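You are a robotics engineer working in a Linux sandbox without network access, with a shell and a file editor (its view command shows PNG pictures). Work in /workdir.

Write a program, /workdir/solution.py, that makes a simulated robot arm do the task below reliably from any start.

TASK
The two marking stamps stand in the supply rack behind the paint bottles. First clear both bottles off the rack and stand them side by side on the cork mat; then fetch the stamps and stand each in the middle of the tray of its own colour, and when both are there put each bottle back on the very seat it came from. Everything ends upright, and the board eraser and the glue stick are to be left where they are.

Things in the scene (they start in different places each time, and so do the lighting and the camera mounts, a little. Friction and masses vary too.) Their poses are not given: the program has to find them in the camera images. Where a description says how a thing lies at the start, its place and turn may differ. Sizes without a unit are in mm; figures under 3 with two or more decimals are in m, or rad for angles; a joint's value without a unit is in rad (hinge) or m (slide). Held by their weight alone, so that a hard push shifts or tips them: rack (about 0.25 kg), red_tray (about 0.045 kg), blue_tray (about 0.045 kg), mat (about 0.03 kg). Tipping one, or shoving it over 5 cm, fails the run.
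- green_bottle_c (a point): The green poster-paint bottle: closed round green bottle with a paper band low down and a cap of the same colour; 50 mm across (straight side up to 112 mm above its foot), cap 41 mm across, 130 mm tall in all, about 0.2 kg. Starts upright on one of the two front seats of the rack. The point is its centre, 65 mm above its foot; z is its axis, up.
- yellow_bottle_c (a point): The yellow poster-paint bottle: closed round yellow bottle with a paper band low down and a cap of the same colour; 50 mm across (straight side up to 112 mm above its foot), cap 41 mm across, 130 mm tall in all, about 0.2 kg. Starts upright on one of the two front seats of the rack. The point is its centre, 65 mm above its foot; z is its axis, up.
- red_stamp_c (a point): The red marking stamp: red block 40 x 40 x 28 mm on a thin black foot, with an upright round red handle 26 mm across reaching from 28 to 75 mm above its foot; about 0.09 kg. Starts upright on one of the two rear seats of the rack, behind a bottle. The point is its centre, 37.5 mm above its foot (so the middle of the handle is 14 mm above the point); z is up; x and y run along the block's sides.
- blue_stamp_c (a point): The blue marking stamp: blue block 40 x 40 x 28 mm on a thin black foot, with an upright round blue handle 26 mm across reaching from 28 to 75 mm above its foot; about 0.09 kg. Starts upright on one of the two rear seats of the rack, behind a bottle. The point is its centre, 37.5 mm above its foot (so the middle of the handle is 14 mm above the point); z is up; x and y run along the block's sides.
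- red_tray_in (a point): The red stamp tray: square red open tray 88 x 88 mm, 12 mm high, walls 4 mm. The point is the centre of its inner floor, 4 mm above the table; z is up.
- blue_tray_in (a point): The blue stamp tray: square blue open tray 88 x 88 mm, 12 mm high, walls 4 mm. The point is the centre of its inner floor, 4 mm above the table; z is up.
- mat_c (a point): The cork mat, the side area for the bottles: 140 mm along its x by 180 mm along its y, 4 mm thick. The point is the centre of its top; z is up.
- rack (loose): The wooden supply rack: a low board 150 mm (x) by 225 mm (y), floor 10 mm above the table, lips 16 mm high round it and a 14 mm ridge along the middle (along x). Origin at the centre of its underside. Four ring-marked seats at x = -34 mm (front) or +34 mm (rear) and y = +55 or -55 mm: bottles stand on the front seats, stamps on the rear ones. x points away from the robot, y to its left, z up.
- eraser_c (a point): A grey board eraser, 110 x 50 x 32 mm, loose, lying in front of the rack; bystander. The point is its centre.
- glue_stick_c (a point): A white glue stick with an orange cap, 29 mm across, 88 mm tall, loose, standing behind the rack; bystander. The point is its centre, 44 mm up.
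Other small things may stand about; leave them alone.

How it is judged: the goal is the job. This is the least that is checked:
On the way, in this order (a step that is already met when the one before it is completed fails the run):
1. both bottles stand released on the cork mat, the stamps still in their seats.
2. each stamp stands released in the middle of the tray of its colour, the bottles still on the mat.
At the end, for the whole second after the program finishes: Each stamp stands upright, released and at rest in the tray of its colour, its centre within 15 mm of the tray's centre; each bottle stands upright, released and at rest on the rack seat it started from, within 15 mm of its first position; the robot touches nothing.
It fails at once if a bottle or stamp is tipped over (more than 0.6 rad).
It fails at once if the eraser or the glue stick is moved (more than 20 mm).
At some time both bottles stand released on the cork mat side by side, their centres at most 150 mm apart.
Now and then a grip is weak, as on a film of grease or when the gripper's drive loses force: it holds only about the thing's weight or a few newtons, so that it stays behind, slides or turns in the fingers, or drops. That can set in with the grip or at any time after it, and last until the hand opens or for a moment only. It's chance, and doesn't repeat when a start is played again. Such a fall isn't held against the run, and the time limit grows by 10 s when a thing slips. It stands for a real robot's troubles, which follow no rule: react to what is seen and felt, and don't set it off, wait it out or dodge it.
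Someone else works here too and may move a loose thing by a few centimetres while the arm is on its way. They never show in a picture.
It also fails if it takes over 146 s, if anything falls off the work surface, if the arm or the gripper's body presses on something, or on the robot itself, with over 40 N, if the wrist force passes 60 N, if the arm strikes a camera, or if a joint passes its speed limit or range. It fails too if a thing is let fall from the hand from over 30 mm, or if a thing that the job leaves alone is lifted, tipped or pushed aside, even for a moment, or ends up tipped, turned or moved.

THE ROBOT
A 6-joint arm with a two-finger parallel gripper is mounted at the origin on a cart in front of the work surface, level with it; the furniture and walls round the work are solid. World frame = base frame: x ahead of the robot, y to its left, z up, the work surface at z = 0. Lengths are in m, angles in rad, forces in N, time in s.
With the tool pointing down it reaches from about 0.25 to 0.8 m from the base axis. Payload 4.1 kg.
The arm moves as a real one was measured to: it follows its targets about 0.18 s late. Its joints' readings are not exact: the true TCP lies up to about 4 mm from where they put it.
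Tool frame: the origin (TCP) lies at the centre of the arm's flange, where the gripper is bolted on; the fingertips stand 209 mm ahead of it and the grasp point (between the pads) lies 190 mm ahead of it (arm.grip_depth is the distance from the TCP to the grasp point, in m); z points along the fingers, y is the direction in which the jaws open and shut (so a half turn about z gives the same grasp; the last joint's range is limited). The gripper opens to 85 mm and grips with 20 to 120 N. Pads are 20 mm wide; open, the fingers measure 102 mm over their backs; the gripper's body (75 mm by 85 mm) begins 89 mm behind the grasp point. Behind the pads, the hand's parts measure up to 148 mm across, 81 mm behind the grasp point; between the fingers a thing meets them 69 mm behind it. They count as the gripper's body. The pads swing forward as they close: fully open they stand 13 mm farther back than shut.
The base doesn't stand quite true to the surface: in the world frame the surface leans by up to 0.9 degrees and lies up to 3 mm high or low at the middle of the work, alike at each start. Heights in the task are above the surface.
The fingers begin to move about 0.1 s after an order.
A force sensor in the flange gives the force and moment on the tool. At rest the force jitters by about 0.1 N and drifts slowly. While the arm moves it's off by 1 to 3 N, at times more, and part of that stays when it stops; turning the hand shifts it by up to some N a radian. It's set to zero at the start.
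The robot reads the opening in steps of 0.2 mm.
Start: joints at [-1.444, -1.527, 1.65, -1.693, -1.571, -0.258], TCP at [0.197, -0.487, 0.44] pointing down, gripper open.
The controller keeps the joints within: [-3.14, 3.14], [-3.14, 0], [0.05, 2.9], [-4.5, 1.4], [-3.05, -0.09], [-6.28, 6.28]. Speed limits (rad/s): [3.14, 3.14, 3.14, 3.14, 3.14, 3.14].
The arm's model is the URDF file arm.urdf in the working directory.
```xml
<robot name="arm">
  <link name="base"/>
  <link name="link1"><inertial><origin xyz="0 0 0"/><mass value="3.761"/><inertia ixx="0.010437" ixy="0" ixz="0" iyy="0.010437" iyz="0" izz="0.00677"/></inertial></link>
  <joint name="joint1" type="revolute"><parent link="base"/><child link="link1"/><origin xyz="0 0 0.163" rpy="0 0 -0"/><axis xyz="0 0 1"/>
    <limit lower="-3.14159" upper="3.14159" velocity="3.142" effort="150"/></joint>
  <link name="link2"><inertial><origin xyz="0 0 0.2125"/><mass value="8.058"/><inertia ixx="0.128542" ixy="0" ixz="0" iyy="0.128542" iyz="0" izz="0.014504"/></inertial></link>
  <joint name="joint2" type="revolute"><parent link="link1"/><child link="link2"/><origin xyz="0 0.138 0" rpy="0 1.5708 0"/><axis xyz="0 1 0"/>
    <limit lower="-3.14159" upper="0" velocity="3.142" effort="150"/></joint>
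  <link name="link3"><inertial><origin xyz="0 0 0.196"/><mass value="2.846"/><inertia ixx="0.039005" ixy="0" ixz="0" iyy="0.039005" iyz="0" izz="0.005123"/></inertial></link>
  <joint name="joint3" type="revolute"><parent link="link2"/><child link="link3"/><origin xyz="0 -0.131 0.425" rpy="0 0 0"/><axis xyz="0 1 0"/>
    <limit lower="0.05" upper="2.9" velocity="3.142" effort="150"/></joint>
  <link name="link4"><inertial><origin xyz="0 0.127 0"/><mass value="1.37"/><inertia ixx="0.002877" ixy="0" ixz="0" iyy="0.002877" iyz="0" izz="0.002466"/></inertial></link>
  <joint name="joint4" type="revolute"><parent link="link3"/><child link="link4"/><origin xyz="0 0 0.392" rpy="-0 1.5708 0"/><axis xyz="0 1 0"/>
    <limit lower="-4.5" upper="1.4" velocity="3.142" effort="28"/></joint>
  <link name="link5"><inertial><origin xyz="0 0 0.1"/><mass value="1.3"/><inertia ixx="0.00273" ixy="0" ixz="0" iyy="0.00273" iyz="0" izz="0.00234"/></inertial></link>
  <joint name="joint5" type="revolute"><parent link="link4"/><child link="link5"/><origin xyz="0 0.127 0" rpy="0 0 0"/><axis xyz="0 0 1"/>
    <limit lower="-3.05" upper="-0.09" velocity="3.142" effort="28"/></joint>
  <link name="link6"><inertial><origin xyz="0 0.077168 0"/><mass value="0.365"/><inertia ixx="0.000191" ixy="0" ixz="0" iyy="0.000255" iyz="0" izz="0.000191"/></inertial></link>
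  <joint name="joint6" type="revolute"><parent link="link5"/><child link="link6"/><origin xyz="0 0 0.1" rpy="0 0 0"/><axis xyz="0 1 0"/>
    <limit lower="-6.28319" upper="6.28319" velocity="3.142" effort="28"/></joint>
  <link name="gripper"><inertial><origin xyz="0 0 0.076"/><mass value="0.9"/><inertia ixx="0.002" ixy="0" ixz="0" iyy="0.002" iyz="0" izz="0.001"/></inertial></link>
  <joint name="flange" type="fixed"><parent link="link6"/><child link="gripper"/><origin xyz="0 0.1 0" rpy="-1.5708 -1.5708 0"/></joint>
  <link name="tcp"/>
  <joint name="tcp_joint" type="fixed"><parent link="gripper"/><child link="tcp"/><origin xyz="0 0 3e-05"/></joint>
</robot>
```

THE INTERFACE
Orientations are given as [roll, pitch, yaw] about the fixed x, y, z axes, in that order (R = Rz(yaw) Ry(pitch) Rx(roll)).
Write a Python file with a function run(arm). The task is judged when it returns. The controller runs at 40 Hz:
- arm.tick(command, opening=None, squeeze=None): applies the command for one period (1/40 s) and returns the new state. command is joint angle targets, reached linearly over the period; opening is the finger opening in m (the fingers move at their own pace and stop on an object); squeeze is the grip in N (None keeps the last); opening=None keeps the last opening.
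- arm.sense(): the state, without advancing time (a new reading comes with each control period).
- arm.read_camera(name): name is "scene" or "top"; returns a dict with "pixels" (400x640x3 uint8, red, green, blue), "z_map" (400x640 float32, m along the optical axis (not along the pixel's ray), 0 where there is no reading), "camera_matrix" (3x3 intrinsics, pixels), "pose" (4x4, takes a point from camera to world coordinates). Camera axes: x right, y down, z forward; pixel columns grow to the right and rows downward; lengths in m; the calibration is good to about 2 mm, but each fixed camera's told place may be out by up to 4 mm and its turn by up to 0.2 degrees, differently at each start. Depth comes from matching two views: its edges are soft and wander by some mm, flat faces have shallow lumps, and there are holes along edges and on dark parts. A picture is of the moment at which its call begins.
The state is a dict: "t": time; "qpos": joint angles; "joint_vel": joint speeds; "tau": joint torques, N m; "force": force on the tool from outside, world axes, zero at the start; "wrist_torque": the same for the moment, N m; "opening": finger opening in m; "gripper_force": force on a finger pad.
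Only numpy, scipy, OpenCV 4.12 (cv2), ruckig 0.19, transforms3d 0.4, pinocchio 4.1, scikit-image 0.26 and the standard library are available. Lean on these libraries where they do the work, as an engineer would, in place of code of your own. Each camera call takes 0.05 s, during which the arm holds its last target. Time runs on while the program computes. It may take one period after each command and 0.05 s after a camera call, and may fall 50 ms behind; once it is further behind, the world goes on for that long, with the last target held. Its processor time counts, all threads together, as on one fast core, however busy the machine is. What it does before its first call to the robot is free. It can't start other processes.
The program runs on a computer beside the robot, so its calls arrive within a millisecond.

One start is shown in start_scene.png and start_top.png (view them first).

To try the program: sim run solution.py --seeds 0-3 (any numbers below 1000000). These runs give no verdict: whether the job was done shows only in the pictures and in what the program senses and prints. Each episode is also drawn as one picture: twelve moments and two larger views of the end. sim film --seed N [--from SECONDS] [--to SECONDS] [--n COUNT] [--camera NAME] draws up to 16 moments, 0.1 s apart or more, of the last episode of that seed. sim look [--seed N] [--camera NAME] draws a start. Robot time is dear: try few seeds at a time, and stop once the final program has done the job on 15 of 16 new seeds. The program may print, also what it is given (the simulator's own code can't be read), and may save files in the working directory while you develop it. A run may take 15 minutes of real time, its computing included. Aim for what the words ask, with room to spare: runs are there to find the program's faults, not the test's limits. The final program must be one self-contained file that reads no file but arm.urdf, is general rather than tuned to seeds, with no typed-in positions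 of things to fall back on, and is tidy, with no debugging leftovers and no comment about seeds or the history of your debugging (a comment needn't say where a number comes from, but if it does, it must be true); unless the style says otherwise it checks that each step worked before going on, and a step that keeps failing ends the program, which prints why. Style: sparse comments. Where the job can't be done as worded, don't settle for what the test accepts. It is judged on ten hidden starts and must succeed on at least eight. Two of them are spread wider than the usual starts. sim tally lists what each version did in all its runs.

View /workdir/start_scene.png

View /workdir/start_top.png

```bash
cd /workdir; ls -la; sim --help; nproc; python -V
```

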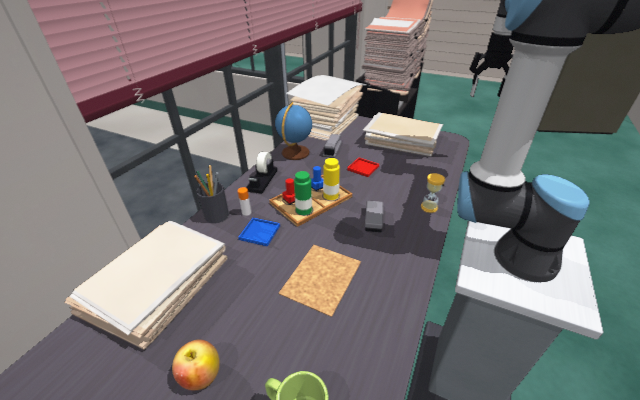

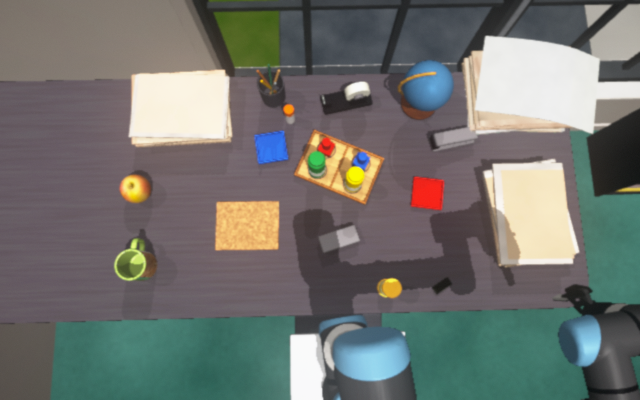

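```text
total 640
drwxr-xr-x  3 agent agent   4096 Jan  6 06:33 .
drwxr-xr-x 23 root  root    4096 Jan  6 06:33 ..
-rw-r--r--  1 agent agent   2852 Jan  1  1970 arm.urdf
drwxr-xr-x  2 agent agent   4096 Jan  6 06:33 pics
-rw-r--r--  1 agent agent 343100 Jan  1  1970 start_scene.png
-rw-r--r--  1 agent agent 293926 Jan  1  1970 start_top.png
usage: sim [-h] {run,look,film,tally} ...

positional arguments:
  {run,look,film,tally}

options:
  -h, --help            show this help message and exit
4
Python 3.13.15
```

```bash
cd /workdir; for c in run look film tally; do sim $c --help; done; for s in 1 2 3 4 5 6; do sim look --seed $s --camera top; done; ls pics
```

```text
usage: sim run [-h] [--seeds SEEDS] [--film] program

positional arguments:
  program

options:
  -h, --help     show this help message and exit
  --seeds SEEDS
  --film
usage: sim look [-h] [--seed SEED] [--camera CAMERA]

options:
  -h, --help       show this help message and exit
  --seed SEED
  --camera CAMERA
usage: sim film [-h] [--seed SEED] [--from START] [--to STOP] [--n N]
                [--camera CAMERA]

options:
  -h, --help       show this help message and exit
  --seed SEED
  --from START
  --to STOP
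  --n N
  --camera CAMERA
usage: sim tally [-h] [program]

positional arguments:
  program

options:
  -h, --help  show this help message and exit
picture: /workdir/pics/look_1.png
picture: /workdir/pics/look_2.png
picture: /workdir/pics/look_3.png
picture: /workdir/pics/look_4.png
picture: /workdir/pics/look_5.png
picture: /workdir/pics/look_6.png
look_1.png
look_2.png
look_3.png
look_4.png
look_5.png
look_6.png
```

```bash
cd /workdir; python -c "
import cv2,numpy as np
I=[cv2.imread(f'pics/look_{i}.png') for i in range(1,7)]
print(I[0].shape)
cv2.imwrite('m.png',np.vstack([np.hstack(I[i:i+2]) for i in (0,2,4)]))"
```

View /workdir/m.png

```text
(400, 640, 3)
```

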